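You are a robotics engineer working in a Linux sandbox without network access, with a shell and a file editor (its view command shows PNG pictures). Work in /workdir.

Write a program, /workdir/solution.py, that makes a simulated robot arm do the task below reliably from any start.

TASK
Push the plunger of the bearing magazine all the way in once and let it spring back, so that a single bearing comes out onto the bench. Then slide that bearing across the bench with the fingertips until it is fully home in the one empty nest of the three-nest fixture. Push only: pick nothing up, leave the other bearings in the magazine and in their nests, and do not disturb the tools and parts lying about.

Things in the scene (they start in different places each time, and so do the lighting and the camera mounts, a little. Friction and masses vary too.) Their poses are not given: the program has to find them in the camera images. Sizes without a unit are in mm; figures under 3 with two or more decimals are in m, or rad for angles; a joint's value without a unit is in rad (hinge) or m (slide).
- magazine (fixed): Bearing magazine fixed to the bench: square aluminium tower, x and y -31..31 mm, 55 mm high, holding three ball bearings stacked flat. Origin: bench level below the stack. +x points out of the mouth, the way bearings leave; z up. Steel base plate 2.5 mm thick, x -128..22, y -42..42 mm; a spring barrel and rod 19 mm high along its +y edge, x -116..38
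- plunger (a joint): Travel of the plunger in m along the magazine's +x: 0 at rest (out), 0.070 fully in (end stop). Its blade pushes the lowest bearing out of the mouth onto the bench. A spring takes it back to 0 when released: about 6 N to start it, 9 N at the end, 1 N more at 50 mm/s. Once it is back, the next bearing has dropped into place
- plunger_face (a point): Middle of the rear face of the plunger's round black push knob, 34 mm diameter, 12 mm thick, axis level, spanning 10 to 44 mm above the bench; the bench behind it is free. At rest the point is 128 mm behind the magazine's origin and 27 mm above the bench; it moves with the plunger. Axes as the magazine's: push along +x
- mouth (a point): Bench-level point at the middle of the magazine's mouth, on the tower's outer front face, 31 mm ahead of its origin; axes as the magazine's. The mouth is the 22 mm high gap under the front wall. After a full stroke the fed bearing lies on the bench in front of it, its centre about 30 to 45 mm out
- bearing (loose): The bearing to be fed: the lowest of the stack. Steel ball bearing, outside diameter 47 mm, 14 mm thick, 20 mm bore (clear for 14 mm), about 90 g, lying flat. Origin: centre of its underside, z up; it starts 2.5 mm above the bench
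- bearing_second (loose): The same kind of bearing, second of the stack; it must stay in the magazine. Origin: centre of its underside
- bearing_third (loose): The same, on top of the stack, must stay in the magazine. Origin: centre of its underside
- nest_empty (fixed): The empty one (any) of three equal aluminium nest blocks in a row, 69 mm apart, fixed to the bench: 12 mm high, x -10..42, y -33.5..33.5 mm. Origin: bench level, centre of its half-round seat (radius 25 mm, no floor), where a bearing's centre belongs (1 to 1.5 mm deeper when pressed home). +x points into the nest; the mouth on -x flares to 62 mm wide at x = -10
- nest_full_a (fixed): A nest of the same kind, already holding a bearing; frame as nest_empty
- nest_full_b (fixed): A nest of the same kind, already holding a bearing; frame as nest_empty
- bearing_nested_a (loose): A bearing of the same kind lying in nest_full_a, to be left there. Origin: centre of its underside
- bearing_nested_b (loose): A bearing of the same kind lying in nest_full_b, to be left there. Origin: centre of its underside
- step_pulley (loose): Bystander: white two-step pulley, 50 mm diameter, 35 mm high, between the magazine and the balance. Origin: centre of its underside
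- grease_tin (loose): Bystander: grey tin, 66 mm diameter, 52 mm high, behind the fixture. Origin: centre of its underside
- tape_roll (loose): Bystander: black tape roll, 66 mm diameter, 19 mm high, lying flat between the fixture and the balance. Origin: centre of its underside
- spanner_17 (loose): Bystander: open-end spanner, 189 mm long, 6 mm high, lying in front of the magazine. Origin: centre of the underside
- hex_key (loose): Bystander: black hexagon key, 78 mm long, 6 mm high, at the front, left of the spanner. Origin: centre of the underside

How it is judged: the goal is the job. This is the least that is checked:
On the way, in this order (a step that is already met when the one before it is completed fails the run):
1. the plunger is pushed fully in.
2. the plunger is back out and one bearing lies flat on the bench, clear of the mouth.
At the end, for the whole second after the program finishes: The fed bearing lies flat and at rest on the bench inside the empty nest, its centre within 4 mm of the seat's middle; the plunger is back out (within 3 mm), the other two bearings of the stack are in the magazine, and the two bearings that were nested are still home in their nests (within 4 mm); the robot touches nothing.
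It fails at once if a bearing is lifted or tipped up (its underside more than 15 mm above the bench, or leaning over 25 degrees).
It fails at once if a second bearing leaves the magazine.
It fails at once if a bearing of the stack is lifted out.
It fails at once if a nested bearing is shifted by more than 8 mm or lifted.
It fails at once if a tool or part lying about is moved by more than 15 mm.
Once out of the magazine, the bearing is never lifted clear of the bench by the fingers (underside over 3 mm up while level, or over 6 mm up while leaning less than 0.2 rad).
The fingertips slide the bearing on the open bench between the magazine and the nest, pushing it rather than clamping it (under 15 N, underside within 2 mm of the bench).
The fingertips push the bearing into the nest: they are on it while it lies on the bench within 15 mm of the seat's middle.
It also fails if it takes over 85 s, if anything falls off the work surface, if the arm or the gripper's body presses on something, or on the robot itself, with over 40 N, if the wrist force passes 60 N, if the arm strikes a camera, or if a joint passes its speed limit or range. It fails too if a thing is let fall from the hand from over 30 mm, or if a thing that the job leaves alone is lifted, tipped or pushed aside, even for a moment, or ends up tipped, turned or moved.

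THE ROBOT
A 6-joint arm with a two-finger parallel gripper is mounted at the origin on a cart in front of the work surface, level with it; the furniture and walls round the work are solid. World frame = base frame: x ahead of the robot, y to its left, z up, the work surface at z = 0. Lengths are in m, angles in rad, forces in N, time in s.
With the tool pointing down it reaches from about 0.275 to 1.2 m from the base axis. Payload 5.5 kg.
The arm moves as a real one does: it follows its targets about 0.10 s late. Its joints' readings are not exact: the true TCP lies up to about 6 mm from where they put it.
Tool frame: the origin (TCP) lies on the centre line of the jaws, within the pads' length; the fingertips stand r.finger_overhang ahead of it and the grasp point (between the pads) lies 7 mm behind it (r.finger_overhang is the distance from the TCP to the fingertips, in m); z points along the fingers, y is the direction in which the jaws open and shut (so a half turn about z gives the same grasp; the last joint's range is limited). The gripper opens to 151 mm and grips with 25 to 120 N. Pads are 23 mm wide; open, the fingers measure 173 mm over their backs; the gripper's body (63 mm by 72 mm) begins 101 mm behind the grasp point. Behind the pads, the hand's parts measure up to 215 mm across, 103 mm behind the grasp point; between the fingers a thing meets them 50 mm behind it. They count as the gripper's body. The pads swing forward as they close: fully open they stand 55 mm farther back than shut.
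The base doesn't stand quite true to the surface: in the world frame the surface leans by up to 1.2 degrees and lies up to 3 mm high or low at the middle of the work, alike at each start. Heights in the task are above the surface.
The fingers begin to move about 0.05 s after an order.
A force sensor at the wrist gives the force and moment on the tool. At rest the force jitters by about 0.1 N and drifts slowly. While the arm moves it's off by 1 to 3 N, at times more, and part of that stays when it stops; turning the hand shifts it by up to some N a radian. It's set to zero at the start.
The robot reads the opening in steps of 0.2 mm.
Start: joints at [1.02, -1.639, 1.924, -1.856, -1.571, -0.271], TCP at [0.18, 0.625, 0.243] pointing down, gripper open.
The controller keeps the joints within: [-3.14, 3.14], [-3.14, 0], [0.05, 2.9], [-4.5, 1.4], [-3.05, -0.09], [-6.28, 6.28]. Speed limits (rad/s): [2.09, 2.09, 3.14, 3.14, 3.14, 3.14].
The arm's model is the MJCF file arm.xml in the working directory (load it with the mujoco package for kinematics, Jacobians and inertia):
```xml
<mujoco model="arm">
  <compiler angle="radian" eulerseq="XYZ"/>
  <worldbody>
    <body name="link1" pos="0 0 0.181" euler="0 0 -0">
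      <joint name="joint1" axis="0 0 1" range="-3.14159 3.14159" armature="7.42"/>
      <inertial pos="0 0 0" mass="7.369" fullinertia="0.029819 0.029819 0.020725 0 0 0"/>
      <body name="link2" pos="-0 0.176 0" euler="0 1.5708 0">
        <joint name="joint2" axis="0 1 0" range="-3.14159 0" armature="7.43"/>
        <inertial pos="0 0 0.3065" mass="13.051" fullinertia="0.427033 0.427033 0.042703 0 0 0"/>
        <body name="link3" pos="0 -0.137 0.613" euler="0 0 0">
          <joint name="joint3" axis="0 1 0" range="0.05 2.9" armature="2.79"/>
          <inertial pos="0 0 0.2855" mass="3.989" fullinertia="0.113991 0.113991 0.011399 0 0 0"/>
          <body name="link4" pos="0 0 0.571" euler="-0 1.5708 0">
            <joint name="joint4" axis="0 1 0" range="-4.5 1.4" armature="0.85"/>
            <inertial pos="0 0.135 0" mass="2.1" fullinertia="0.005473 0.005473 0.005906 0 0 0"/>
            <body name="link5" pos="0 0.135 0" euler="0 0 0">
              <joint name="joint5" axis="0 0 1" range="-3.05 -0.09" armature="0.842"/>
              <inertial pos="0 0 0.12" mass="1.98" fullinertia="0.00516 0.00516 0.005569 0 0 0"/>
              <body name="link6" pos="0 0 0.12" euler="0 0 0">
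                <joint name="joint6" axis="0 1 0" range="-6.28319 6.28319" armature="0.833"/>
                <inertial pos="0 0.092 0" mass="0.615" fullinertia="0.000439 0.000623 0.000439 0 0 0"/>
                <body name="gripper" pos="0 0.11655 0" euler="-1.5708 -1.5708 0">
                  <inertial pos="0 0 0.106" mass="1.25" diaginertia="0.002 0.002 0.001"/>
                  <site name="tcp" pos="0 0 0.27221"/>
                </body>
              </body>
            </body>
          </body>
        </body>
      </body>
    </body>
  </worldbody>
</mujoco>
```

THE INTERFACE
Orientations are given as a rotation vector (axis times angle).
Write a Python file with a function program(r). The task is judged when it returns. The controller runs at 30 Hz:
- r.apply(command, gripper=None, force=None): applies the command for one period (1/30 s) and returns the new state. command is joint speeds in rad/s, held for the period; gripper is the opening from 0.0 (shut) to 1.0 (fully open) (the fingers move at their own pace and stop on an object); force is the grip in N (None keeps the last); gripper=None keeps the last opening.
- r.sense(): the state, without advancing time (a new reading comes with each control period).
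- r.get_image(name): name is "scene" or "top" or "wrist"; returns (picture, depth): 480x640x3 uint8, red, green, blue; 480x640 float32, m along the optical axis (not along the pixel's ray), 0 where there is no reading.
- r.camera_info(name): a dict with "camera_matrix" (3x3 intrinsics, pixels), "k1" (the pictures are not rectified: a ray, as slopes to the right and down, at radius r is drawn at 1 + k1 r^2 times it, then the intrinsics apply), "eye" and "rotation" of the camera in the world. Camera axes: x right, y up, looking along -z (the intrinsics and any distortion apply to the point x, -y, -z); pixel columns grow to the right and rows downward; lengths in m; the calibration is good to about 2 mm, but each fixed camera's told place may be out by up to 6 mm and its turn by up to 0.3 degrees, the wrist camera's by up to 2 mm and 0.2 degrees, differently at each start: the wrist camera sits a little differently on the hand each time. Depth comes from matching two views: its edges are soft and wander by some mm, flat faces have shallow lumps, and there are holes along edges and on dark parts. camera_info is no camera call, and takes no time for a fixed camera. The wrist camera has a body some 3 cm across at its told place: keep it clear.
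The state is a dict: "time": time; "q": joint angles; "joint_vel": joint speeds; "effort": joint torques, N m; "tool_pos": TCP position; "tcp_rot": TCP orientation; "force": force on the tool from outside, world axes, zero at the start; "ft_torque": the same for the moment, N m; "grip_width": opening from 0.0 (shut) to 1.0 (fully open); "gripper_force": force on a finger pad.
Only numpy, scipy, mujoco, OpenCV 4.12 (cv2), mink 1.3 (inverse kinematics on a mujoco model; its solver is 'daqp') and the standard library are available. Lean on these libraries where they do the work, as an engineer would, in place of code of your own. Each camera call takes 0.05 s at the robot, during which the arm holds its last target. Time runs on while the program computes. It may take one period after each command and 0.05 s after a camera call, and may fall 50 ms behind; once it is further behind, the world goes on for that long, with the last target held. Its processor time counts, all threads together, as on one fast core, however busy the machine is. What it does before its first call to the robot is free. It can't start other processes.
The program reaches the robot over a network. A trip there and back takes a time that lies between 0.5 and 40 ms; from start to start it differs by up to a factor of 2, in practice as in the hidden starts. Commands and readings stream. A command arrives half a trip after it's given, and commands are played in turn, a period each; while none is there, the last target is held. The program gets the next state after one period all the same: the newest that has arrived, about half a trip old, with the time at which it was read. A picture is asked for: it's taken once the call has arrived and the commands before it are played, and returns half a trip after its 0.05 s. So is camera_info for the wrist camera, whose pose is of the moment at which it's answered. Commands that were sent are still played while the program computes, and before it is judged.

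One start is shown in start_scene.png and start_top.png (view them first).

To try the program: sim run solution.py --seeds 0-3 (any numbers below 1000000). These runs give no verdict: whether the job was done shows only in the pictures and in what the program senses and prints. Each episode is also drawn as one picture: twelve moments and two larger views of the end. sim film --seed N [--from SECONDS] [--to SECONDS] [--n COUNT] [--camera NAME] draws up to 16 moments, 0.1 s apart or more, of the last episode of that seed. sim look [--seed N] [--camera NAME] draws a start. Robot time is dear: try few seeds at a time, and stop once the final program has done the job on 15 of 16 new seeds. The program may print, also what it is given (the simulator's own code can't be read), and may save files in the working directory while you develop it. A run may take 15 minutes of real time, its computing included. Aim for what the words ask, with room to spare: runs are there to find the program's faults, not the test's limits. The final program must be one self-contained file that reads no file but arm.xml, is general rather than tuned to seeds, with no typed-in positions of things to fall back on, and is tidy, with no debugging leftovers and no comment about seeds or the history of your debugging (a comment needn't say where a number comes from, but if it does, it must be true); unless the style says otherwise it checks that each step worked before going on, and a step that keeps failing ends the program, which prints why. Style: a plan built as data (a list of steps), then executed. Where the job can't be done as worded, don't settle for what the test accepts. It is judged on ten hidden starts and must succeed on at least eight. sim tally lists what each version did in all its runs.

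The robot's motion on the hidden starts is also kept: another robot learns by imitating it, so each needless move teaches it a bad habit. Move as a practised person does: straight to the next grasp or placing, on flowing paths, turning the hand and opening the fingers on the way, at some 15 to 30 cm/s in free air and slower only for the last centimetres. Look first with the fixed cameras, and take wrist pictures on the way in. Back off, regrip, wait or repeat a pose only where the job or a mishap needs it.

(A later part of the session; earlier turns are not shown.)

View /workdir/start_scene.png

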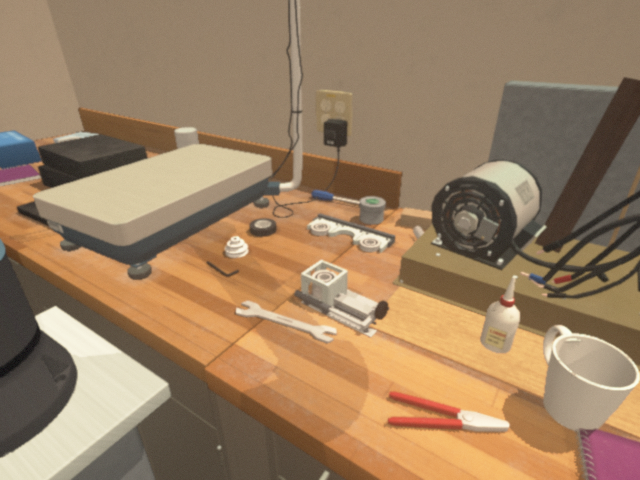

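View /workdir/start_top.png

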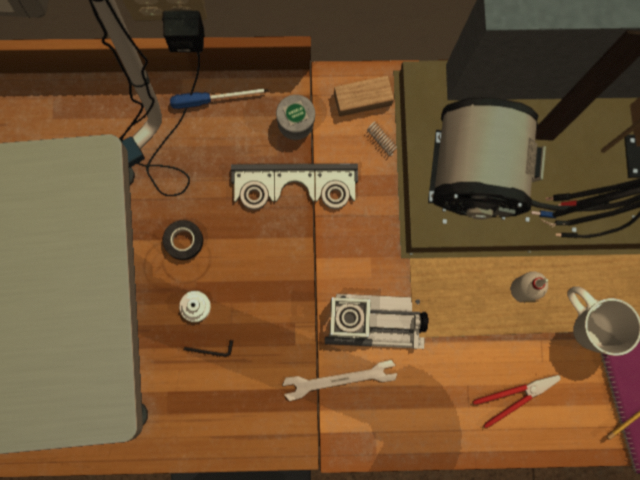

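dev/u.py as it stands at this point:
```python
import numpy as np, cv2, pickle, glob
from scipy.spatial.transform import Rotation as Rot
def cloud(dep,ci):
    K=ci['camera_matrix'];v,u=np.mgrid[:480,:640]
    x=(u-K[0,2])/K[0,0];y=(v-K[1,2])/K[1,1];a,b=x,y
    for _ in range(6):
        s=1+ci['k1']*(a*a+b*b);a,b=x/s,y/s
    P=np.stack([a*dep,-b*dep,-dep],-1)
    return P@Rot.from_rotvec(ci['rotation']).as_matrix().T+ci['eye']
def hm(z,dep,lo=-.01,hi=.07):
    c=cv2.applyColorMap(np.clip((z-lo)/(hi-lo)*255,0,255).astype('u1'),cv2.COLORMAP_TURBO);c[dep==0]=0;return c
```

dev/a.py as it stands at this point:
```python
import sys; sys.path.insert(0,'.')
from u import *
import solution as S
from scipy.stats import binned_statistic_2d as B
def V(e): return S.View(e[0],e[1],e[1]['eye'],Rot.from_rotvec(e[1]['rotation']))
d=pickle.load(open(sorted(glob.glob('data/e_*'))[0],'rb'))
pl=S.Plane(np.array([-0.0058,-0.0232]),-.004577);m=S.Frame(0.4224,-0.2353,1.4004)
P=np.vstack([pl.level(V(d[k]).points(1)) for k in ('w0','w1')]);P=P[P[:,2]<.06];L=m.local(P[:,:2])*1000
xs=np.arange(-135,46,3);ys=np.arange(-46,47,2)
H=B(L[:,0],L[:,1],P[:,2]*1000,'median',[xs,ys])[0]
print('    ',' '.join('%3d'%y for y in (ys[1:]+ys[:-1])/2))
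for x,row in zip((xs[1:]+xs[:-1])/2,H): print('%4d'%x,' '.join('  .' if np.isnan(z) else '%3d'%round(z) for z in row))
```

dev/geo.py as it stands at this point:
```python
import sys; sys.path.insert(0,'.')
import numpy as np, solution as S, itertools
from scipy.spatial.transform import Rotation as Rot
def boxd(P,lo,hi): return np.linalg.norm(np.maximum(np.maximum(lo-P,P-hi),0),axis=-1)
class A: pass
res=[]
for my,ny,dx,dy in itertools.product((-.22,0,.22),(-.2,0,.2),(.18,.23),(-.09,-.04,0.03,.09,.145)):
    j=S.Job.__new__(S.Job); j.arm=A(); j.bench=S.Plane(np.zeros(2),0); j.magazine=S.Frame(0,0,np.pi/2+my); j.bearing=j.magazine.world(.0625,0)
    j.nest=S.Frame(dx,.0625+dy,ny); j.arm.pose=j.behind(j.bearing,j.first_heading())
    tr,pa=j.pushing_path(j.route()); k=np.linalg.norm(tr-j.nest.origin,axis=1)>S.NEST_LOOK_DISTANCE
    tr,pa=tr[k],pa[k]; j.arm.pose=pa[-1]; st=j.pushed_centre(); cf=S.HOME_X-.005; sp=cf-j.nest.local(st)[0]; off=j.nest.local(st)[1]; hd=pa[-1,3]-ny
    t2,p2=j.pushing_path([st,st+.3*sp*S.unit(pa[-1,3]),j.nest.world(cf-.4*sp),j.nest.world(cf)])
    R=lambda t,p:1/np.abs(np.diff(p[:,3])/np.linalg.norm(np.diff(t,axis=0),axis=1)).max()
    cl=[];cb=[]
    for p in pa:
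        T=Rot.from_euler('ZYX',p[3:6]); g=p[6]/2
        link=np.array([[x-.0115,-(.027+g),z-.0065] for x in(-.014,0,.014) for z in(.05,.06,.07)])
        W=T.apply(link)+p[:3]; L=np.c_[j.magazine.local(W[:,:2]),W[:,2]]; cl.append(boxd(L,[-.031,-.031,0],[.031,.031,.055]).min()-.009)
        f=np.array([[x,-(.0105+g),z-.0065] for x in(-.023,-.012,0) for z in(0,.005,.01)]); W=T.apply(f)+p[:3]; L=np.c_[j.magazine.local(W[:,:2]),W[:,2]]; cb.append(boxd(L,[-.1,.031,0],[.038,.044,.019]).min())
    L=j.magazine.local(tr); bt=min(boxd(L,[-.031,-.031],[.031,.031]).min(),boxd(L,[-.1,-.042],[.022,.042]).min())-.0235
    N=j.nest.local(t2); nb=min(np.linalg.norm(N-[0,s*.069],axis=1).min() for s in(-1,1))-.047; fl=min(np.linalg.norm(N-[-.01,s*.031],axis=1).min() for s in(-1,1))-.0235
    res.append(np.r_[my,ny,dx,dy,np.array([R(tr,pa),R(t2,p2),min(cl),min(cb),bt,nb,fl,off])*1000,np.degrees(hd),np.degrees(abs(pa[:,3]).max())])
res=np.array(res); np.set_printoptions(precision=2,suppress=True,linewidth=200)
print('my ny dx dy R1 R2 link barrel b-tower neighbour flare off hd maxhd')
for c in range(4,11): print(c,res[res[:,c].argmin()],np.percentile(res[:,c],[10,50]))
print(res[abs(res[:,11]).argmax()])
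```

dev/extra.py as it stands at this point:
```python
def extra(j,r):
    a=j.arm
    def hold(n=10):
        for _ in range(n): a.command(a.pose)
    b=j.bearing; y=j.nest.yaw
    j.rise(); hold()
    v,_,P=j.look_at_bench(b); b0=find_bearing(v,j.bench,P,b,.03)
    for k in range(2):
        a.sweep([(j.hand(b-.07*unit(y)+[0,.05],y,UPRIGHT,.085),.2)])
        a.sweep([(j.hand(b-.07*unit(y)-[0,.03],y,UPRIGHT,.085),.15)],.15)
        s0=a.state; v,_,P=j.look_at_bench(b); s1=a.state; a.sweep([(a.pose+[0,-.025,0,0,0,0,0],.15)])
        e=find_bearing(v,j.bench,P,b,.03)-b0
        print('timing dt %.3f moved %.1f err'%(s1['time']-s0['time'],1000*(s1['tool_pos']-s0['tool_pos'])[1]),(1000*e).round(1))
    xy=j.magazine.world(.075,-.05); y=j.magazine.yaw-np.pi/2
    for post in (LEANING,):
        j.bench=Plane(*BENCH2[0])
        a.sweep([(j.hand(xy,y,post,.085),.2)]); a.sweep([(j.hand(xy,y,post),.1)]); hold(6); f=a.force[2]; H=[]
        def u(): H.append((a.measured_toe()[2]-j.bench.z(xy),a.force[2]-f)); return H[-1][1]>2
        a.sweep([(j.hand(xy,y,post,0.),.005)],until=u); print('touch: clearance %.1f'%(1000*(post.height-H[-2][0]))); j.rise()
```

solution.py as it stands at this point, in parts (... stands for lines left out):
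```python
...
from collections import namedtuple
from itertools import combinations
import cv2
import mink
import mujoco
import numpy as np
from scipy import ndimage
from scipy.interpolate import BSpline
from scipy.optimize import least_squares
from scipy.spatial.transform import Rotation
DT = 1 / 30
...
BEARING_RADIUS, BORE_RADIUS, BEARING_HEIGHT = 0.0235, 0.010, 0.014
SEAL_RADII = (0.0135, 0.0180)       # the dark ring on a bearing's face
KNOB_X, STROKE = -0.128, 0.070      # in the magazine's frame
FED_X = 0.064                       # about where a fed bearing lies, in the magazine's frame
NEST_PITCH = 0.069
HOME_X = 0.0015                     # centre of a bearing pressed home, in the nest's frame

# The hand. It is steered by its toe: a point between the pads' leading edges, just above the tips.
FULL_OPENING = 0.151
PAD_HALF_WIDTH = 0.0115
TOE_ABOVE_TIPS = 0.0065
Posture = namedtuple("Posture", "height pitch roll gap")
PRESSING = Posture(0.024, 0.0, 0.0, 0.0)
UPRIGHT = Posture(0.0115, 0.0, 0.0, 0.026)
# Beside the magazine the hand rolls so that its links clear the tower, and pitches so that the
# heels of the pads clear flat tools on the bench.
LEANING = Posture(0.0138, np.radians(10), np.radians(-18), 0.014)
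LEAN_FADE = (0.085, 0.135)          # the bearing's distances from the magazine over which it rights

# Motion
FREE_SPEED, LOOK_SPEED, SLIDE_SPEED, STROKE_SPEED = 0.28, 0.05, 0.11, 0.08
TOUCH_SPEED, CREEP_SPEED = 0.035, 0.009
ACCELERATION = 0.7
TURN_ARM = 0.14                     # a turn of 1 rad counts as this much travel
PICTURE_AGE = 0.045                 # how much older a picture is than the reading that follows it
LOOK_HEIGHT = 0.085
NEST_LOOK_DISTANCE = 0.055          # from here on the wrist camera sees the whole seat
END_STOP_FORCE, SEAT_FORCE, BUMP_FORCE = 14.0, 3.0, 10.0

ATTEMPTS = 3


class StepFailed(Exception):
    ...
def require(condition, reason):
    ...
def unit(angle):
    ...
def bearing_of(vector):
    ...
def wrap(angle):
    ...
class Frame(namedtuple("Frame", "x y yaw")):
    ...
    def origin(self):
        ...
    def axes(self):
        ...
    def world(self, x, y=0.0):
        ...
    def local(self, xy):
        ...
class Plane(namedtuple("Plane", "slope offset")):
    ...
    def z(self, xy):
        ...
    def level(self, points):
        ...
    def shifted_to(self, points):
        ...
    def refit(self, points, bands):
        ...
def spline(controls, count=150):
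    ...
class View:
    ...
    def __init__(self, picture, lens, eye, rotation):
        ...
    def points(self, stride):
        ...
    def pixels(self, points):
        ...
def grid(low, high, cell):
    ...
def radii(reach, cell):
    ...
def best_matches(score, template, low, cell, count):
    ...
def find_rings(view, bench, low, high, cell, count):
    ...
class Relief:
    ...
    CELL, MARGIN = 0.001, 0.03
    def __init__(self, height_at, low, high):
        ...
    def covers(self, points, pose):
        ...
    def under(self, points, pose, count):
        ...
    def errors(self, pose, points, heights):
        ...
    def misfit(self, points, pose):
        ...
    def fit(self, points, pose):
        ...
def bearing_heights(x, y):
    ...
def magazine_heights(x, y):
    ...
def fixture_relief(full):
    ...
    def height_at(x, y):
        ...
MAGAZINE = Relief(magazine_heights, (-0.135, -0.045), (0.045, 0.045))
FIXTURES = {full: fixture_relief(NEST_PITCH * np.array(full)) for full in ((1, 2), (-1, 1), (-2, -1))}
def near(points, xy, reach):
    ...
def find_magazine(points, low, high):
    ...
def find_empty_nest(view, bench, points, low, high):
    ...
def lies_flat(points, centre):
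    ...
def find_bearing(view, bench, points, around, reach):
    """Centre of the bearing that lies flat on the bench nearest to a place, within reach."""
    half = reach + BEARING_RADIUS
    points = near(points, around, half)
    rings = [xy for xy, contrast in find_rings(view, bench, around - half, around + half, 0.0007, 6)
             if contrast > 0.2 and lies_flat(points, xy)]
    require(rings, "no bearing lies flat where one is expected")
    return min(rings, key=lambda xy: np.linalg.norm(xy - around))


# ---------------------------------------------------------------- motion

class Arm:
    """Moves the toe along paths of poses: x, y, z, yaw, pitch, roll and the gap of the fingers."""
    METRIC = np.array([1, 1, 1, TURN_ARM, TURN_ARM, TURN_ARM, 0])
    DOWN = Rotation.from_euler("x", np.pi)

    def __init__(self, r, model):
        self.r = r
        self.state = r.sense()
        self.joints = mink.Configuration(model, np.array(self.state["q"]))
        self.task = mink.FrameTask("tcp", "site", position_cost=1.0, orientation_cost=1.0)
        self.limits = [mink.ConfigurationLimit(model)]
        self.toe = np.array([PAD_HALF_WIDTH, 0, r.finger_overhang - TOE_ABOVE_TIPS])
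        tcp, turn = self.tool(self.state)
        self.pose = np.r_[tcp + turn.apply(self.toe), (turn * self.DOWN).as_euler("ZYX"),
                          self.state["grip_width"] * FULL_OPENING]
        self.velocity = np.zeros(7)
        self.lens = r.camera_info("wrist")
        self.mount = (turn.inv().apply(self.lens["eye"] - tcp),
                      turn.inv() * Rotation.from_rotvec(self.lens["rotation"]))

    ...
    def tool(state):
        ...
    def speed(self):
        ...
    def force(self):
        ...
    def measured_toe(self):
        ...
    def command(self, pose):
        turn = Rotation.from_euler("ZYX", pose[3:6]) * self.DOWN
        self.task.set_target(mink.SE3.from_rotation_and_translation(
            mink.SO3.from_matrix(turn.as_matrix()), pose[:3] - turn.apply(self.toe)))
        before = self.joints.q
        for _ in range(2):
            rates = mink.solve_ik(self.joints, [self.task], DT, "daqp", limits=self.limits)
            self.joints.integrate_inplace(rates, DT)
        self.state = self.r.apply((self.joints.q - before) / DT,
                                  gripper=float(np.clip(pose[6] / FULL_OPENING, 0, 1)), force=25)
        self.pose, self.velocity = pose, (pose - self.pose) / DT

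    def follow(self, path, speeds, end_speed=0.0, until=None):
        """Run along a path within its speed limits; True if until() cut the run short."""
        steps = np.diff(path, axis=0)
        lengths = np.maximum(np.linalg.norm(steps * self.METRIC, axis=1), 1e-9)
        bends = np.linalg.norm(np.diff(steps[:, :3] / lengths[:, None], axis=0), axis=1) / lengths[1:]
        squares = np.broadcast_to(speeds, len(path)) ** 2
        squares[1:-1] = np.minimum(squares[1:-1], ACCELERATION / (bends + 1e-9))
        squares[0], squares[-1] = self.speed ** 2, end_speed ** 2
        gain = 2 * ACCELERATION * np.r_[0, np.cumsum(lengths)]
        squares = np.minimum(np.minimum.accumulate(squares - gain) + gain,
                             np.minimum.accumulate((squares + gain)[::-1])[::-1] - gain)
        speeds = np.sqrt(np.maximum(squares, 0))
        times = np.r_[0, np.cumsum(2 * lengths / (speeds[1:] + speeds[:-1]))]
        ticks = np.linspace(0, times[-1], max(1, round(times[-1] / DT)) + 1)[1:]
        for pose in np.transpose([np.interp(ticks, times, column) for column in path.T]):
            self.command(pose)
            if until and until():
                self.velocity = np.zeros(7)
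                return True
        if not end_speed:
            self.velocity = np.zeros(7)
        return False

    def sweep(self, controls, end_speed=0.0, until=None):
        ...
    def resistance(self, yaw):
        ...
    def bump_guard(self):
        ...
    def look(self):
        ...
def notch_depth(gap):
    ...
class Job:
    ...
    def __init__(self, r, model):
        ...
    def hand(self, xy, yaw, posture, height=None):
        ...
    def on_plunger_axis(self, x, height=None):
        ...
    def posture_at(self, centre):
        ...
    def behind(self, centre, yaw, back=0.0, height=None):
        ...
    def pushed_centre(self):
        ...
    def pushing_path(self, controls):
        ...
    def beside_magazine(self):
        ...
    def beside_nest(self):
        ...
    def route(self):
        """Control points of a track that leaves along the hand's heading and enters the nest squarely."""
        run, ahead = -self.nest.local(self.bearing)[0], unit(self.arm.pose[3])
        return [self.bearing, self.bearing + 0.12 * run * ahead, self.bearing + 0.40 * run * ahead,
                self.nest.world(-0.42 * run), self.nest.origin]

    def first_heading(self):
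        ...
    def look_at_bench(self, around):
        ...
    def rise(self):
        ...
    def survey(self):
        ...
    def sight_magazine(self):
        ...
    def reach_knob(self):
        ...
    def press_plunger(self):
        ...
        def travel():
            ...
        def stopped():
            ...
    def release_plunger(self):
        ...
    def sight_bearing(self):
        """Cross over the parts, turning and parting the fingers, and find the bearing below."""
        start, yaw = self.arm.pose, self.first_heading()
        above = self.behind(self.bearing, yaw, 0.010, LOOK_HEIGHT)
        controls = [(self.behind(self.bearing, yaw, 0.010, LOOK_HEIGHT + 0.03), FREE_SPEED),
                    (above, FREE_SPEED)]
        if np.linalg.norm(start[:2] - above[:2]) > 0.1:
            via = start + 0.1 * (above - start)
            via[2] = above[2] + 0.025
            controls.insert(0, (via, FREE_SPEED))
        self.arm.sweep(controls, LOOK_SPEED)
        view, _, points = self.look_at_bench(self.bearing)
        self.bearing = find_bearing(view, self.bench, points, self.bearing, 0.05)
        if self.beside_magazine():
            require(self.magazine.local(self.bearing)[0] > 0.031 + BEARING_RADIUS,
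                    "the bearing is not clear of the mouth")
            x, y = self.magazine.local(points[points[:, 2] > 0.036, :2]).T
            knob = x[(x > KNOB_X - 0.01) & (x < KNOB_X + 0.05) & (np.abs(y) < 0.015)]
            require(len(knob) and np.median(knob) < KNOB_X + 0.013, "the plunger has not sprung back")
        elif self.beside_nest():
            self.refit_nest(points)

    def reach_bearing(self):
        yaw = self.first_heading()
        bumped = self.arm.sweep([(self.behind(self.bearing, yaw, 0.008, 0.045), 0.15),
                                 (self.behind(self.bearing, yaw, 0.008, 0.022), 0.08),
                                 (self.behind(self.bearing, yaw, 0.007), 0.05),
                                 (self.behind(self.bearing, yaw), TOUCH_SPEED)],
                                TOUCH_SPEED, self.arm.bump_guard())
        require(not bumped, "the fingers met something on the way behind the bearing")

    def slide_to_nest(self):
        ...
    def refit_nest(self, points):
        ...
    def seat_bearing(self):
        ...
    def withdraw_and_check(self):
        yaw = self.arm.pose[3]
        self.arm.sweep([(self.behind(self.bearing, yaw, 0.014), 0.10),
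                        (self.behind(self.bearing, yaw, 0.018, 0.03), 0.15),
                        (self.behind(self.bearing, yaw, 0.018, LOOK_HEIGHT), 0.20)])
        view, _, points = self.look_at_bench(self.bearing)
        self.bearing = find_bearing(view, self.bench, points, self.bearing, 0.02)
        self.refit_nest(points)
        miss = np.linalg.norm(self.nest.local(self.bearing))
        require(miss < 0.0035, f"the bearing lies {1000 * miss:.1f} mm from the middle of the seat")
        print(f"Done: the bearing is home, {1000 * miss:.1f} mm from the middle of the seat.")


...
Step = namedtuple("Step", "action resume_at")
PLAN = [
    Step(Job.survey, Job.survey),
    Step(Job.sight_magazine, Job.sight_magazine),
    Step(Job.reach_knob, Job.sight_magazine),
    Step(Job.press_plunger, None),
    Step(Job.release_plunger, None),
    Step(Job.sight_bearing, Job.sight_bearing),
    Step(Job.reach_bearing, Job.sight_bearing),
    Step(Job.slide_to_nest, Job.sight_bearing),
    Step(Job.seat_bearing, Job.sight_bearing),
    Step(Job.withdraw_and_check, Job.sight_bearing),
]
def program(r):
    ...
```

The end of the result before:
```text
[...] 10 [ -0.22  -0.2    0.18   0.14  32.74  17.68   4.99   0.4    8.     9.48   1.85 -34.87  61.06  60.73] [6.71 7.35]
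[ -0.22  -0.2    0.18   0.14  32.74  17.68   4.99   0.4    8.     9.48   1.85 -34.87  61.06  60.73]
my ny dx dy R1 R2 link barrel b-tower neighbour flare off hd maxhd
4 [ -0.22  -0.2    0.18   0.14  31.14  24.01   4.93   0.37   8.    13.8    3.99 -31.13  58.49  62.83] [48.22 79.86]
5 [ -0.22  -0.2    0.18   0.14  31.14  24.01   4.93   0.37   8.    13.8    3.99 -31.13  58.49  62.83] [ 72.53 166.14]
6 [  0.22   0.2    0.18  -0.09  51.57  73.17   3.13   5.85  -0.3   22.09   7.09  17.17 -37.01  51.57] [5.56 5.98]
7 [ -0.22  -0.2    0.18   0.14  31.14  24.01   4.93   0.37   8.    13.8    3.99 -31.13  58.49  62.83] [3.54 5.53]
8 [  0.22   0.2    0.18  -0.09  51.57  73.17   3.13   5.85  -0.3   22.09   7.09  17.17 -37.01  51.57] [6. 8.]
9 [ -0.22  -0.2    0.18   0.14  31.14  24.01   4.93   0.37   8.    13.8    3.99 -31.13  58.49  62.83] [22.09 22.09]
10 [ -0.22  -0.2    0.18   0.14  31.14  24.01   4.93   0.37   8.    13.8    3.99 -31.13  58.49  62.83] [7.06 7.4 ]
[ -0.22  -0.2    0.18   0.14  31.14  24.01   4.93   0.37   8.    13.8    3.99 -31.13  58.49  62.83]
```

```bash
cd /workdir; python - <<'E'
s=open('dev/geo.py').read()
s=s.replace("for my,ny,dx,dy in itertools.product((-.22,0,.22),(-.2,0,.2),(.18,.23),(-.09,-.04,0.03,.09,.145)):","""U=np.random.default_rng(0).uniform
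a,b,c=map(float,sys.argv[1:])
def route(self):
    run, ahead = -self.nest.local(self.bearing)[0], S.unit(self.arm.pose[3])
    return [self.bearing, self.bearing + a * run * ahead, self.bearing + b * run * ahead,self.nest.world(-c * run), self.nest.origin]
S.Job.route=route
for _ in range(300):
    my,ny=U(-.22,.22,2); dx,dy=S.Frame(U(.62,.66)-U(.41,.45),U(-.15,-.11)-U(-.24,-.18)-.0625,ny).world(0,.069*(_%3-1))""").replace("[10,50]","[3,20]").replace("range(4,11)","range(4,9)")
open('dev/geo.py','w').write(s)
E
for p in ".12 .40 .38" ".2 .4 .36" ".22 .36 .36" ".25 .45 .33"; do echo $p; python dev/geo.py $p; done
```

```text
.12 .40 .38
my ny dx dy R1 R2 link barrel b-tower neighbour flare off hd maxhd
4 [ -0.22   0.12   0.19   0.11  44.29  96.97   5.67   3.77   8.    22.09   7.18 -15.18  31.69  59.54] [55.84 78.38]
5 [ -0.12  -0.22   0.19   0.1   53.02  42.4    5.73   2.49   8.    21.22   6.26 -23.32  47.52  52.63] [ 95.38 132.13]
6 [ -0.04   0.18   0.19  -0.07  90.47  90.04   5.32   5.85   5.31  22.09   7.2   14.23 -31.54  43.18] [5.73 5.88]
7 [ -0.12  -0.22   0.19   0.1   53.02  42.4    5.73   2.49   8.    21.22   6.26 -23.32  47.52  52.63] [4.06 4.91]
8 [  0.19   0.21   0.19  -0.06  72.46 102.17   5.46   5.85   5.23  22.09   7.25  13.02 -28.74  39.99] [6.14 7.32]
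[ -0.12  -0.22   0.19   0.1   53.02  42.4    5.73   2.49   8.    21.22   6.26 -23.32  47.52  52.63]
.2 .4 .36
my ny dx dy R1 R2 link barrel b-tower neighbour flare off hd maxhd
4 [ -0.22   0.12   0.19   0.11  32.7   86.4    5.41   5.21   8.    22.09   7.12 -15.23  32.48  61.5 ] [41.66 60.74]
5 [ -0.12  -0.22   0.19   0.1   41.67  36.91   5.54   4.51   8.    19.84   5.88 -26.11  50.27  53.86] [ 86.78 124.85]
6 [ -0.22   0.01   0.19   0.07  37.88 100.21   5.4    5.2    8.    22.09   7.2  -13.25  29.6   50.34] [5.47 5.67]
7 [ -0.12  -0.22   0.19   0.1   41.67  36.91   5.54   4.51   8.    19.84   5.88 -26.11  50.27  53.86] [5.24 5.57]
8 [ -0.04   0.18   0.19  -0.07  67.33  86.79   6.76   5.85   6.95  22.09   7.13  16.05 -34.17  44.45] [7.37 7.76]
[ -0.12  -0.22   0.19   0.1   41.67  36.91   5.54   4.51   8.    19.84   5.88 -26.11  50.27  53.86]
.22 .36 .36
my ny dx dy R1 R2 link barrel b-tower neighbour flare off hd maxhd
4 [ -0.22   0.12   0.19   0.11  26.91  91.04   5.33   5.26   8.    22.09   7.15 -14.93  31.16  60.98] [34.51 50.75]
5 [ -0.12  -0.22   0.19   0.1   34.64  39.48   5.39   4.72   8.    20.49   6.06 -23.4   47.13  53.64] [ 90.39 129.61]
6 [ -0.17   0.14   0.19   0.09  30.42 113.19   5.33   5.36   8.    22.09   7.26 -12.02  25.97  56.27] [5.39 5.57]
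7 [ -0.12  -0.22   0.19   0.1   34.64  39.48   5.39   4.72   8.    20.49   6.06 -23.4   47.13  53.64] [5.36 5.62]
8 [ -0.04   0.18   0.19  -0.07  55.43  90.39   6.76   5.85   7.06  22.09   7.15  14.4  -31.48  44.32] [7.46 7.8 ]
[ -0.12  -0.22   0.19   0.1   34.64  39.48   5.39   4.72   8.    20.49   6.06 -23.4   47.13  53.64]
.25 .45 .33
my ny dx dy R1 R2 link barrel b-tower neighbour flare off hd maxhd
4 [ -0.22   0.12   0.19   0.11  30.99  65.83   5.42   5.51   8.    22.09   6.92 -17.85  37.54  63.65] [39.84 55.74]
5 [ -0.12  -0.22   0.19   0.1   41.46  28.86   5.46   5.19   8.    16.5    4.93 -28.84  54.31  54.97] [ 68.57 107.41]
6 [ -0.22   0.12   0.19   0.11  30.99  65.83   5.42   5.51   8.    22.09   6.92 -17.85  37.54  63.65] [5.52 5.81]
7 [ -0.12  -0.22   0.19   0.1   41.46  28.86   5.46   5.19   8.    16.5    4.93 -28.84  54.31  54.97] [5.56 5.72]
8 [ -0.04   0.18   0.19  -0.07  64.16  70.82   6.76   5.85   7.52  22.09   6.99  17.61 -37.82  45.39] [7.7  7.89]
[ -0.12  -0.22   0.19   0.1   41.46  28.86   5.46   5.19   8.    16.5    4.93 -28.84  54.31  54.97]
```

```bash
cd /workdir; sed -i 's/0.12 \* run \* ahead/0.14 * run * ahead/; s/0.40 \* run \* ahead/0.42 * run * ahead/; s/nest.world(-0.42 \* run)/nest.world(-0.37 * run)/' solution.py; cat solution.py dev/tail.py dev/extra.py > dev/run.py; sim run dev/run.py --seeds 3-6
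```

```text
seed 3: ran (23.62 s, 0.28 s of it while the program computed)
  peaks (forces smoothed over 0.04 s; joint_speed as a share of its limit): {'wrist_N': 23.6, 'joint_speed': 0.71}
  printed:
    press_plunger      t=6.9 Fmax 22.8 travel 69.1 F [  4.6 -16.4 -15.2]
    release_plunger    t=7.9 Fmax 26.2 
    sight_bearing      t=9.3 Fmax 3.8 b_mag [63.9 -4.2] b_nest [-221.  -55.] dyaw 5
    slide_to_nest      t=12.4 Fmax 2.5 notch err [0.6 0.6] nest shift [ 5.6  0.4 -0.4]
    seat_bearing       t=14.2 Fmax 6.6 b_nest [3. 0.]
    Done: the bearing is home, 2.1 mm from the middle of the seat.
    withdraw_and_check t=15.0 Fmax 9.2 b_nest [2.  0.4]
    timing dt 0.050 moved -7.0 err [-0.7  0. ]
    timing dt 0.050 moved -7.0 err [-0.7  0. ]
    touch: clearance 3.1
seed 4: ran (22.16 s, 0.22 s of it while the program computed)
  peaks (forces smoothed over 0.04 s; joint_speed as a share of its limit): {'wrist_N': 15.81, 'joint_speed': 0.7}
  printed:
    press_plunger      t=6.8 Fmax 15.3 travel 68.9 F [ -1.6 -13.8  -6.3]
    release_plunger    t=7.7 Fmax 17.6 
    sight_bearing      t=9.2 Fmax 4.6 b_mag [62.4 -3.1] b_nest [-187.   53.] dyaw -17
    slide_to_nest      t=11.8 Fmax 2.8 notch err [0.6 0.6] nest shift [-0.5  0.9  0.4]
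    seat_bearing       t=13.4 Fmax 3.9 b_nest [ 1.8 -0. ]
    Done: the bearing is home, 1.9 mm from the middle of the seat.
    withdraw_and_check t=14.2 Fmax 6.8 b_nest [1.8 0.7]
    timing dt 0.050 moved -7.0 err [-0.7  0. ]
    timing dt 0.050 moved -7.0 err [-0.7  0. ]
    touch: clearance 0.2
seed 5: ran (22.46 s, 0.25 s of it while the program computed)
  peaks (forces smoothed over 0.04 s; joint_speed as a share of its limit): {'wrist_N': 18.71, 'joint_speed': 0.71}
  printed:
    press_plunger      t=6.7 Fmax 17.9 travel 67.7 F [ -2.3 -15.3  -9.1]
    release_plunger    t=7.6 Fmax 20.6 
    sight_bearing      t=9.0 Fmax 4.3 b_mag [60.8 -3.1] b_nest [-200.  -27.] dyaw -4
    slide_to_nest      t=11.8 Fmax 2.6 notch err [1.3 0.6] nest shift [ 3.  -2.7  4.5]
    seat_bearing       t=13.5 Fmax 5.6 b_nest [ 1.9 -0. ]
    Done: the bearing is home, 2.3 mm from the middle of the seat.
    withdraw_and_check t=14.3 Fmax 9.3 b_nest [2.3 0.2]
    timing dt 0.050 moved -7.0 err [0. 0.]
    timing dt 0.050 moved -7.0 err [0. 0.]
    touch: clearance 1.3
seed 6: ran (25.34 s, 0.23 s of it while the program computed)
  peaks (forces smoothed over 0.04 s; joint_speed as a share of its limit): {'wrist_N': 18.55, 'joint_speed': 0.71}
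  printed:
    press_plunger      t=6.9 Fmax 17.5 travel 69.2 F [  0.8 -14.5  -9.7]
    release_plunger    t=7.8 Fmax 20.2 
    sight_bearing      t=9.3 Fmax 3.8 b_mag [63.5 -3.5] b_nest [-209. -136.] dyaw 3
    slide_to_nest      t=13.1 Fmax 2.7 notch err [0.6 0.6] nest shift [ 3.7 -3.4 -4.6]
    seat_bearing       t=15.5 Fmax 5.6 b_nest [3.5 0. ]
    Done: the bearing is home, 2.4 mm from the middle of the seat.
    withdraw_and_check t=16.4 Fmax 8.4 b_nest [2.3 0.4]
    timing dt 0.058 moved -7.8 err [-0.7 -0.7]
    timing dt 0.050 moved -6.9 err [-0.7 -0.7]
    touch: clearance 4.8
seed 3 drawn, picture: /workdir/pics/film_11_3.png
seed 4 drawn, picture: /workdir/pics/film_11_4.png
seed 5 drawn, picture: /workdir/pics/film_11_5.png
seed 6 drawn, picture: /workdir/pics/film_11_6.png
4 run
```

```bash
cd /workdir; cat > dev/a.py <<'E'
import sys; sys.path.insert(0,'.')
from u import *
import solution as S
np.set_printoptions(precision=2,suppress=True,linewidth=200)
def V(d): v=S.View.__new__(S.View); v.__dict__=dict(d); return v
crops=[]
for f in sorted(glob.glob('data/r_*'))[-int(sys.argv[1]):]:
    d=pickle.load(open(f,'rb')); v=V(d['pics'][0][0]); dep=v.depth.copy()
    crops.append(cv2.resize(np.hstack([v.colour[220:480,100:420,::-1],hm(dep,dep,.08,.26)[220:480,100:420]]),None,fx=1.45,fy=1.45))
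    # camera -> tool with nominal mount
    st=d['pics'][0][3]; R=Rot.from_rotvec(st['tcp_rot']).as_matrix(); v.axes=R.T@v.axes; v.eye=np.array([.0941,.0162,-.2127])
    P=v.points(1)*1000; out=[]
    for sg in(-1,1):
        Q=P[(abs(P[:,1]-sg*27)<5)&(P[:,2]<-45)&(P[:,2]>-95)&(abs(P[:,0]-13)<6)]
        out+=list(np.polyfit(Q[:,2]+70,Q[:,0],1)*[1000,1])
    # tower height and bearing heights
    hs=[]
    for i,k in((0,1),(1,5)):
        pl=S.Plane(*d['marks'][k][1]); Q=pl.level(V(d['pics'][i][0]).points(1)); m=S.Frame(*d['marks'][k][2]); L=abs(m.local(Q[:,:2])).max(1); h=Q[(L<.033)&(Q[:,2]>.05)&(Q[:,2]<.06),2]; hs.append(np.percentile(h,70)*1000)
    zs=[S.Plane(*d['marks'][k][1]).z(S.Frame(*d['marks'][1][2]).world(.075,-.05))*1000 for k in(0,1,5,7,9)]
    print(np.array(out),np.array(hs),np.array(zs),'body depth',np.median(dep[430:470,230:310][dep[430:470,230:310]>0])*1000, np.median(dep[380:430,345:385])*1000,np.median(dep[380:430,150:185])*1000)
cv2.imwrite('pics/a.png',np.vstack([np.hstack(crops[:2]),np.hstack(crops[2:4])]))
E
python dev/a.py 4
```

View /workdir/pics/a.png

```text
[-7.23 18.35 12.72 18.2 ] [54.98 54.89] [ 3.86 -3.24 -3.   -1.56 -1.5 ] body depth 94.93448 103.38631 102.574646
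Traceback (most recent call last):
  File "/workdir/dev/a.py", line 15, in <module>
    out+=list(np.polyfit(Q[:,2]+70,Q[:,0],1)*[1000,1])
              ~~~~~~~~~~^^^^^^^^^^^^^^^^^^^^
TypeError: expected non-empty vector for x
```

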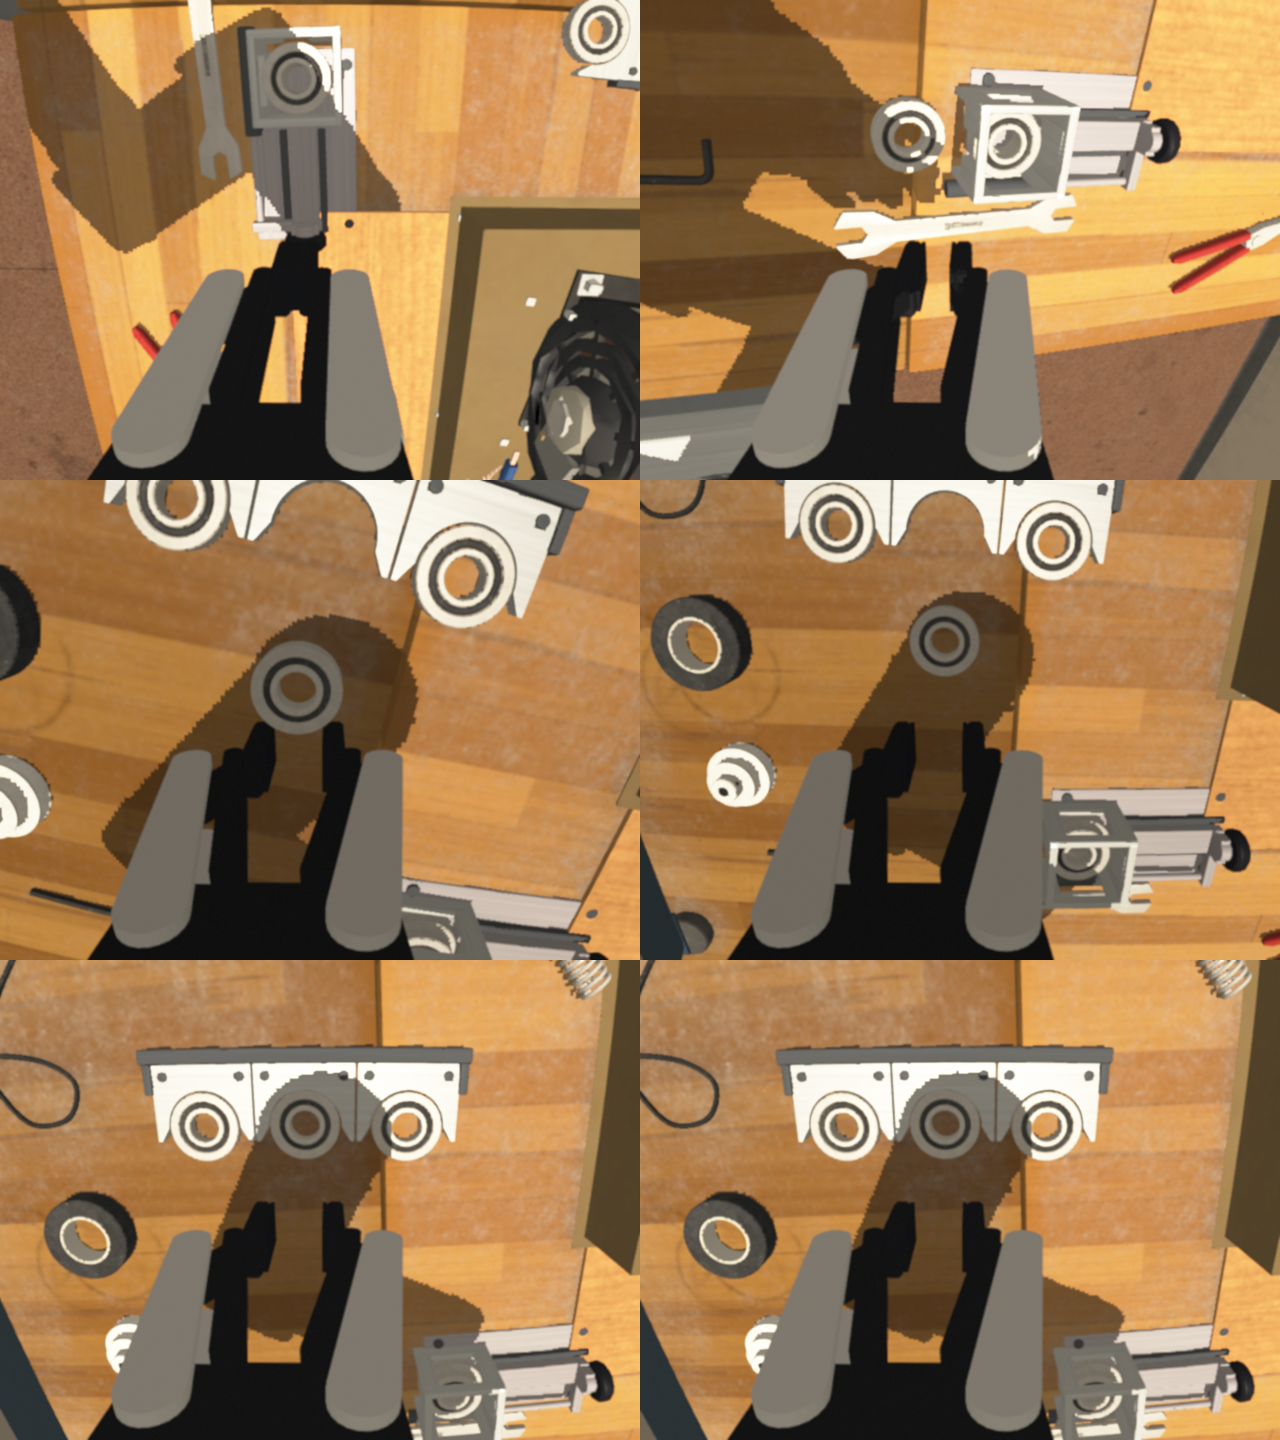

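```bash
cd /workdir; cat > dev/b.py <<'E'
import sys; sys.path.insert(0,'.')
from u import *
import solution as S
def V(d): v=S.View.__new__(S.View); v.__dict__=dict(d); return v
rows=[]
for f in sorted(glob.glob('data/r_*'))[-2:]:
    d=pickle.load(open(f,'rb')); v=V(d['pics'][-3][0])
    st=d['pics'][-3][3]; R=Rot.from_rotvec(st['tcp_rot']).as_matrix(); v.axes=R.T@v.axes; v.eye=np.array([.0941,.0162,-.2127])
    P=v.points(1)*1000; col=v.colour[v.depth>0][:,::-1]; k=(abs(P[:,0])<60)&(P[:,2]<20)&(P[:,2]>-130)&(abs(P[:,1])<60); P=P[k];col=col[k]
    ims=[]
    for ax,m,c in((1,P[:,0]>-99,0),(1,P[:,0]>-99,1),(0,abs(P[:,1])>33,0),(0,abs(P[:,1])<22,0)):
        im=np.full((600,480,3),255,'u1'); im[::40]=im[:,::40]=(255,200,200); im[520]=im[:,240]=(0,0,255)
        cc=col if not c else hm(P[:,0][:,None],np.ones((len(P),1)),-10,40)[:,0]
        im[((P[m,2]+130)*4).astype(int),((P[m,ax]+60)*4).astype(int)]=cc[m]; ims.append(cv2.erode(im,np.ones((2,2))))
    rows.append(np.hstack(ims))
cv2.imwrite('pics/b.png',np.vstack(rows))
E
python dev/b.py
```

View /workdir/pics/b.png

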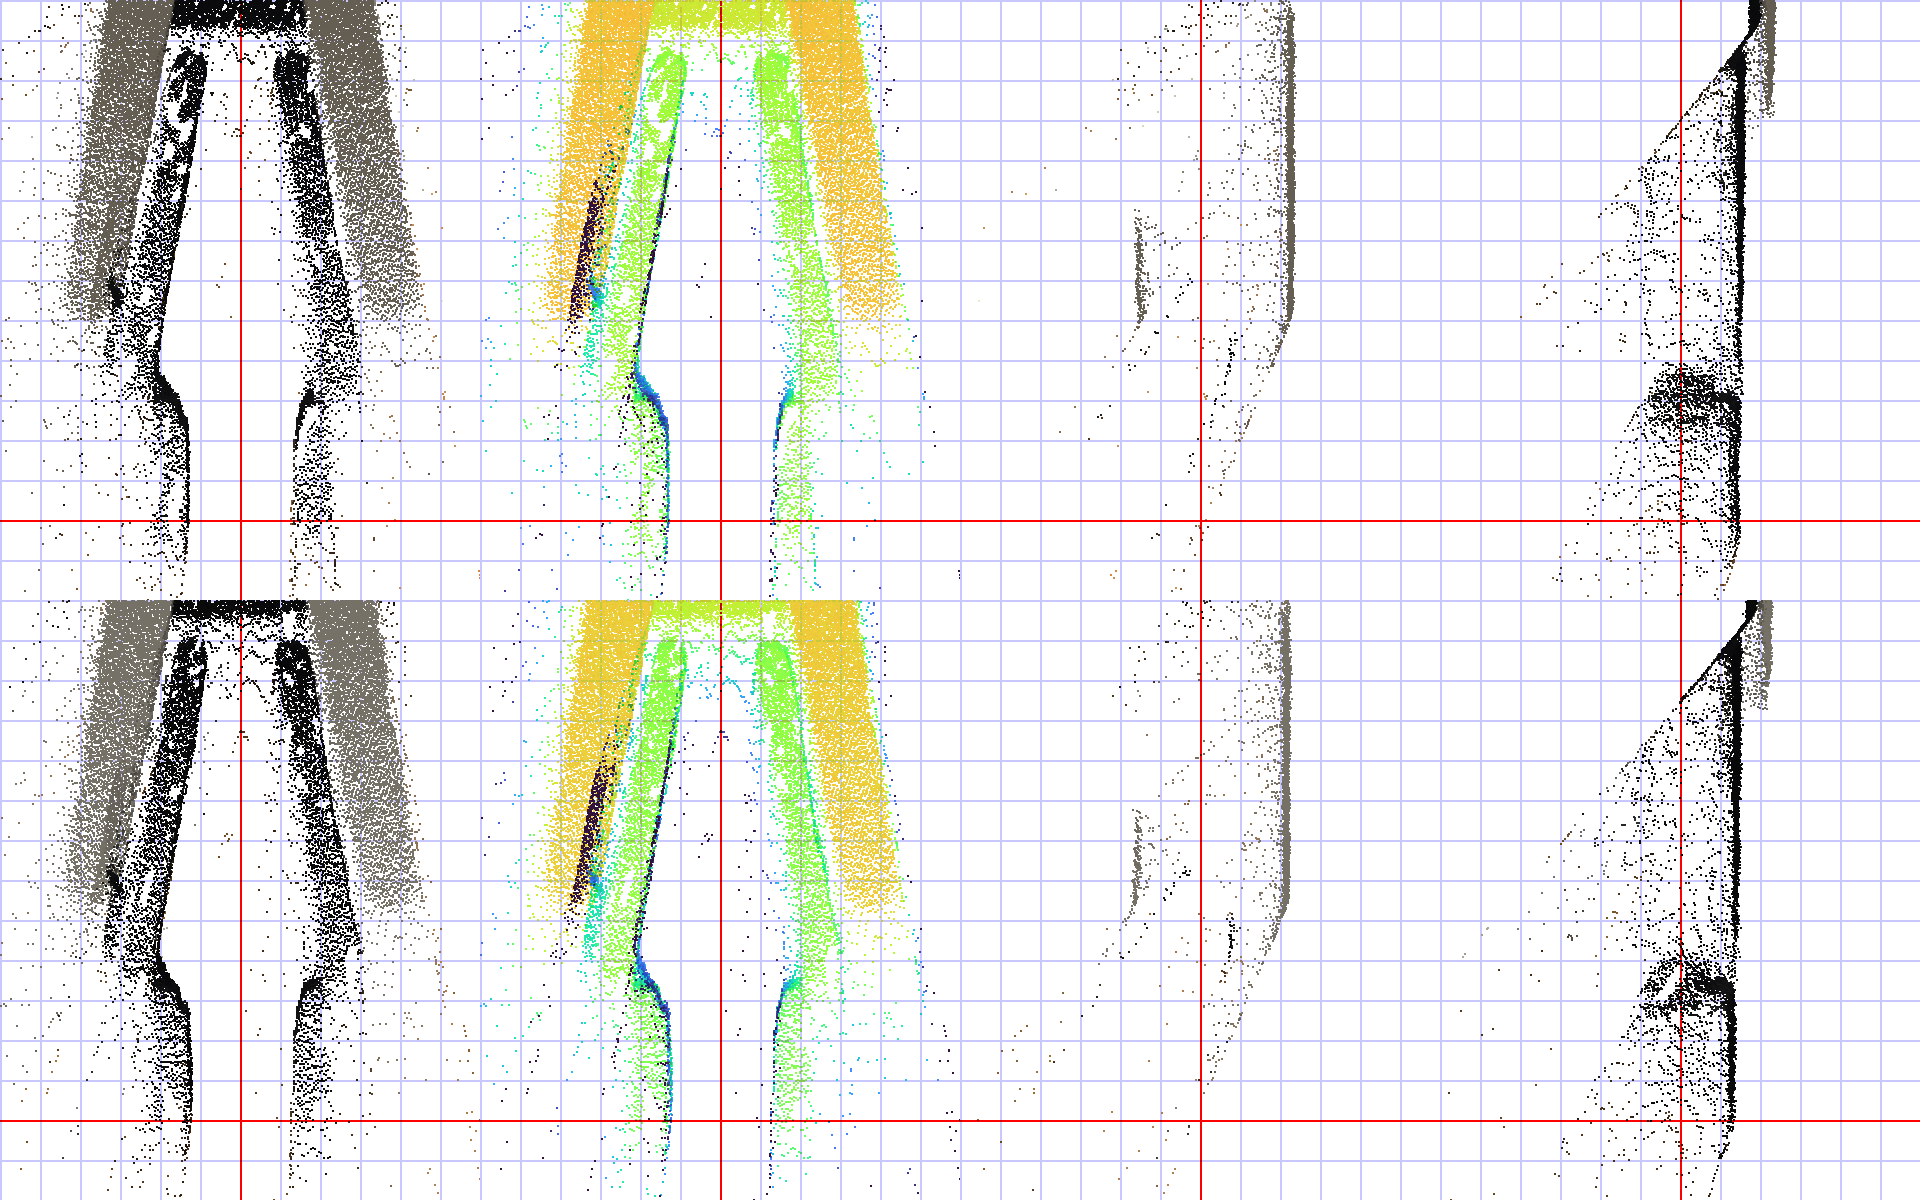

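```bash
cd /workdir; python - <<'E'
s=open('solution.py').read()
def rep(a,b,n=1):
    global s
    assert s.count(a)>=1,a
    s=s.replace(a,b)
a=s.index('Posture = namedtuple'); b=s.index('# Motion\n')
s=s[:a]+'''Posture = namedtuple("Posture", "height pitch gap")
PRESSING = Posture(0.024, 0.0, 0.0)
SLIDING = Posture(0.0125, 0.0, 0.026)
# Beside the magazine the fingers stay close together to clear the tower and the spring barrel,
# and lean forward so that the heels of the pads clear flat tools on the bench.
CONFINED = Posture(0.0130, np.radians(10), 0.016)
CONFINED_RANGE = (0.080, 0.130)     # distances of the bearing from the magazine: confined to free

'''+s[b:]
rep("LEAN_FADE","CONFINED_RANGE"); rep("LEANING","CONFINED"); rep("UPRIGHT","SLIDING")
rep("yaw, pitch, roll and the gap","yaw, pitch and the gap")
rep("TURN_ARM, TURN_ARM, TURN_ARM, 0","TURN_ARM, TURN_ARM, 0")
rep('.as_euler("ZYX"),\n','.as_euler("ZYX")[:2],\n')
rep("np.zeros(7)","np.zeros(6)"); rep('"ZYX", pose[3:6]','"ZY", pose[3:5]'); rep("pose[6]","pose[5]"); rep("via[6]","via[5]")
rep("LOOK_HEIGHT = 0.085","LOOK_HEIGHT = 0.095"); rep("0.28, 0.05, 0.11","0.28, 0.07, 0.11")
a=s.index("        start, yaw = self.arm.pose, self.first_heading()"); b=s.index("        view, _, points = self.look_at_bench(self.bearing)\n        self.bearing = find_bearing(view, self.bench, points, self.bearing, 0.05)")
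s=s[:a]+'''        start = self.arm.pose
        above = self.behind(self.bearing, self.first_heading(), 0.008, LOOK_HEIGHT)
        controls = [above]
        if np.linalg.norm(start[:2] - above[:2]) > 0.1:
            # Coming from the knob: look a little early, while the knob is still in view.
            controls = [start + share * (above - start) for share in (0.1, 0.7, 0.88)]
            for control, extra_height in zip(controls, (0.015, 0.02, 0.0)):
                control[2] = above[2] + extra_height
            controls[-1][3:] = above[3:]
        self.arm.sweep([(control, FREE_SPEED) for control in controls], LOOK_SPEED)
'''+s[b:]
rep("points, self.bearing, 0.05)","points, self.bearing, 0.04)")
rep('''[(self.behind(self.bearing, yaw, 0.008, 0.045), 0.15),
''','''[(self.behind(self.bearing, yaw, 0.008, 0.075), 0.20),
                                 (self.behind(self.bearing, yaw, 0.008, 0.045), 0.15),
''')
open('solution.py','w').write(s)
for f in('dev/tail.py','dev/extra.py'):
    t=open(f).read().replace('pose[6]','pose[5]').replace('LEANING','CONFINED'); open(f,'w').write(t)
t=open('dev/extra.py').read(); a=t.index("    b=j.bearing"); b=t.index("    xy=j.mag"); open('dev/extra.py','w').write(t[:a]+t[b:])
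E
cat solution.py dev/tail.py dev/extra.py > dev/run.py; sim run dev/run.py --seeds 4,6,7,8
```

```text
seed 4: ran (19.33 s, 0.24 s of it while the program computed)
  peaks (forces smoothed over 0.04 s; joint_speed as a share of its limit): {'wrist_N': 16.74, 'joint_speed': 0.6}
  printed:
    press_plunger      t=6.8 Fmax 16.0 travel 68.9 F [ -1.8 -14.   -7.5]
    release_plunger    t=7.7 Fmax 18.5 
    sight_bearing      t=9.1 Fmax 4.7 b_mag [63.9 -2.4] b_nest [-187.   54.] dyaw -17
    slide_to_nest      t=11.7 Fmax 2.6 notch err [0.6 0.6] nest shift [-0.3  0.9  1.9]
    seat_bearing       t=13.3 Fmax 4.4 b_nest [ 1.7 -0. ]
    Done: the bearing is home, 1.9 mm from the middle of the seat.
    withdraw_and_check t=14.2 Fmax 6.9 b_nest [1.9 0.4]
    touch: clearance 3.8
seed 6: ran (22.72 s, 0.3 s of it while the program computed)
  peaks (forces smoothed over 0.04 s; joint_speed as a share of its limit): {'wrist_N': 18.65, 'joint_speed': 0.6}
  printed:
    press_plunger      t=6.9 Fmax 17.4 travel 69.4 F [ -0.1 -14.8  -9.2]
    release_plunger    t=7.9 Fmax 20.4 
    sight_bearing      t=9.2 Fmax 3.6 b_mag [63.7 -3. ] b_nest [-210. -136.] dyaw 3
    slide_to_nest      t=13.1 Fmax 2.7 notch err [0.6 0.6] nest shift [ 4.2 -3.1 -9.2]
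    seat_bearing       t=15.5 Fmax 5.2 b_nest [3.1 0. ]
    Done: the bearing is home, 2.5 mm from the middle of the seat.
    withdraw_and_check t=16.4 Fmax 7.8 b_nest [2.5 0.3]
    touch: clearance 8.3
seed 7: ran (19.99 s, 0.23 s of it while the program computed)
  peaks (forces smoothed over 0.04 s; joint_speed as a share of its limit): {'wrist_N': 18.74, 'joint_speed': 0.61}
  printed:
    press_plunger      t=6.8 Fmax 18.1 travel 69.4 F [ -1.7 -15.7  -8.7]
    release_plunger    t=7.7 Fmax 20.6 
    sight_bearing      t=9.1 Fmax 4.0 b_mag [63.8 -3. ] b_nest [-182.   26.] dyaw -14
    slide_to_nest      t=11.4 Fmax 3.1 notch err [0.6 0.6] nest shift [ 2.6 -2.4  8. ]
    seat_bearing       t=13.2 Fmax 5.6 b_nest [ 2.8 -0. ]
    Done: the bearing is home, 1.8 mm from the middle of the seat.
    withdraw_and_check t=14.1 Fmax 7.2 b_nest [1.5 0.9]
    touch: clearance 7.6
seed 8: ran (19.62 s, 0.26 s of it while the program computed)
  peaks (forces smoothed over 0.04 s; joint_speed as a share of its limit): {'wrist_N': 20.94, 'joint_speed': 0.6}
  printed:
    press_plunger      t=6.7 Fmax 19.8 travel 69.2 F [  5.6 -14.2 -12.7]
    release_plunger    t=7.7 Fmax 23.2 
    sight_bearing      t=9.0 Fmax 4.0 b_mag [63.9 -3. ] b_nest [-200.  -16.] dyaw 10
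    slide_to_nest      t=11.5 Fmax 3.1 notch err [-0.1  1.3] nest shift [ 5.7 -0.4  4.6]
    seat_bearing       t=13.1 Fmax 3.6 b_nest [ 1.7 -0. ]
    Done: the bearing is home, 1.9 mm from the middle of the seat.
    withdraw_and_check t=14.0 Fmax 7.0 b_nest [1.8 0.4]
    touch: clearance 6.0
seed 4 drawn, picture: /workdir/pics/film_15_4.png
seed 6 drawn, picture: /workdir/pics/film_15_6.png
seed 7 drawn, picture: /workdir/pics/film_15_7.png
seed 8 drawn, picture: /workdir/pics/film_15_8.png
4 run
```

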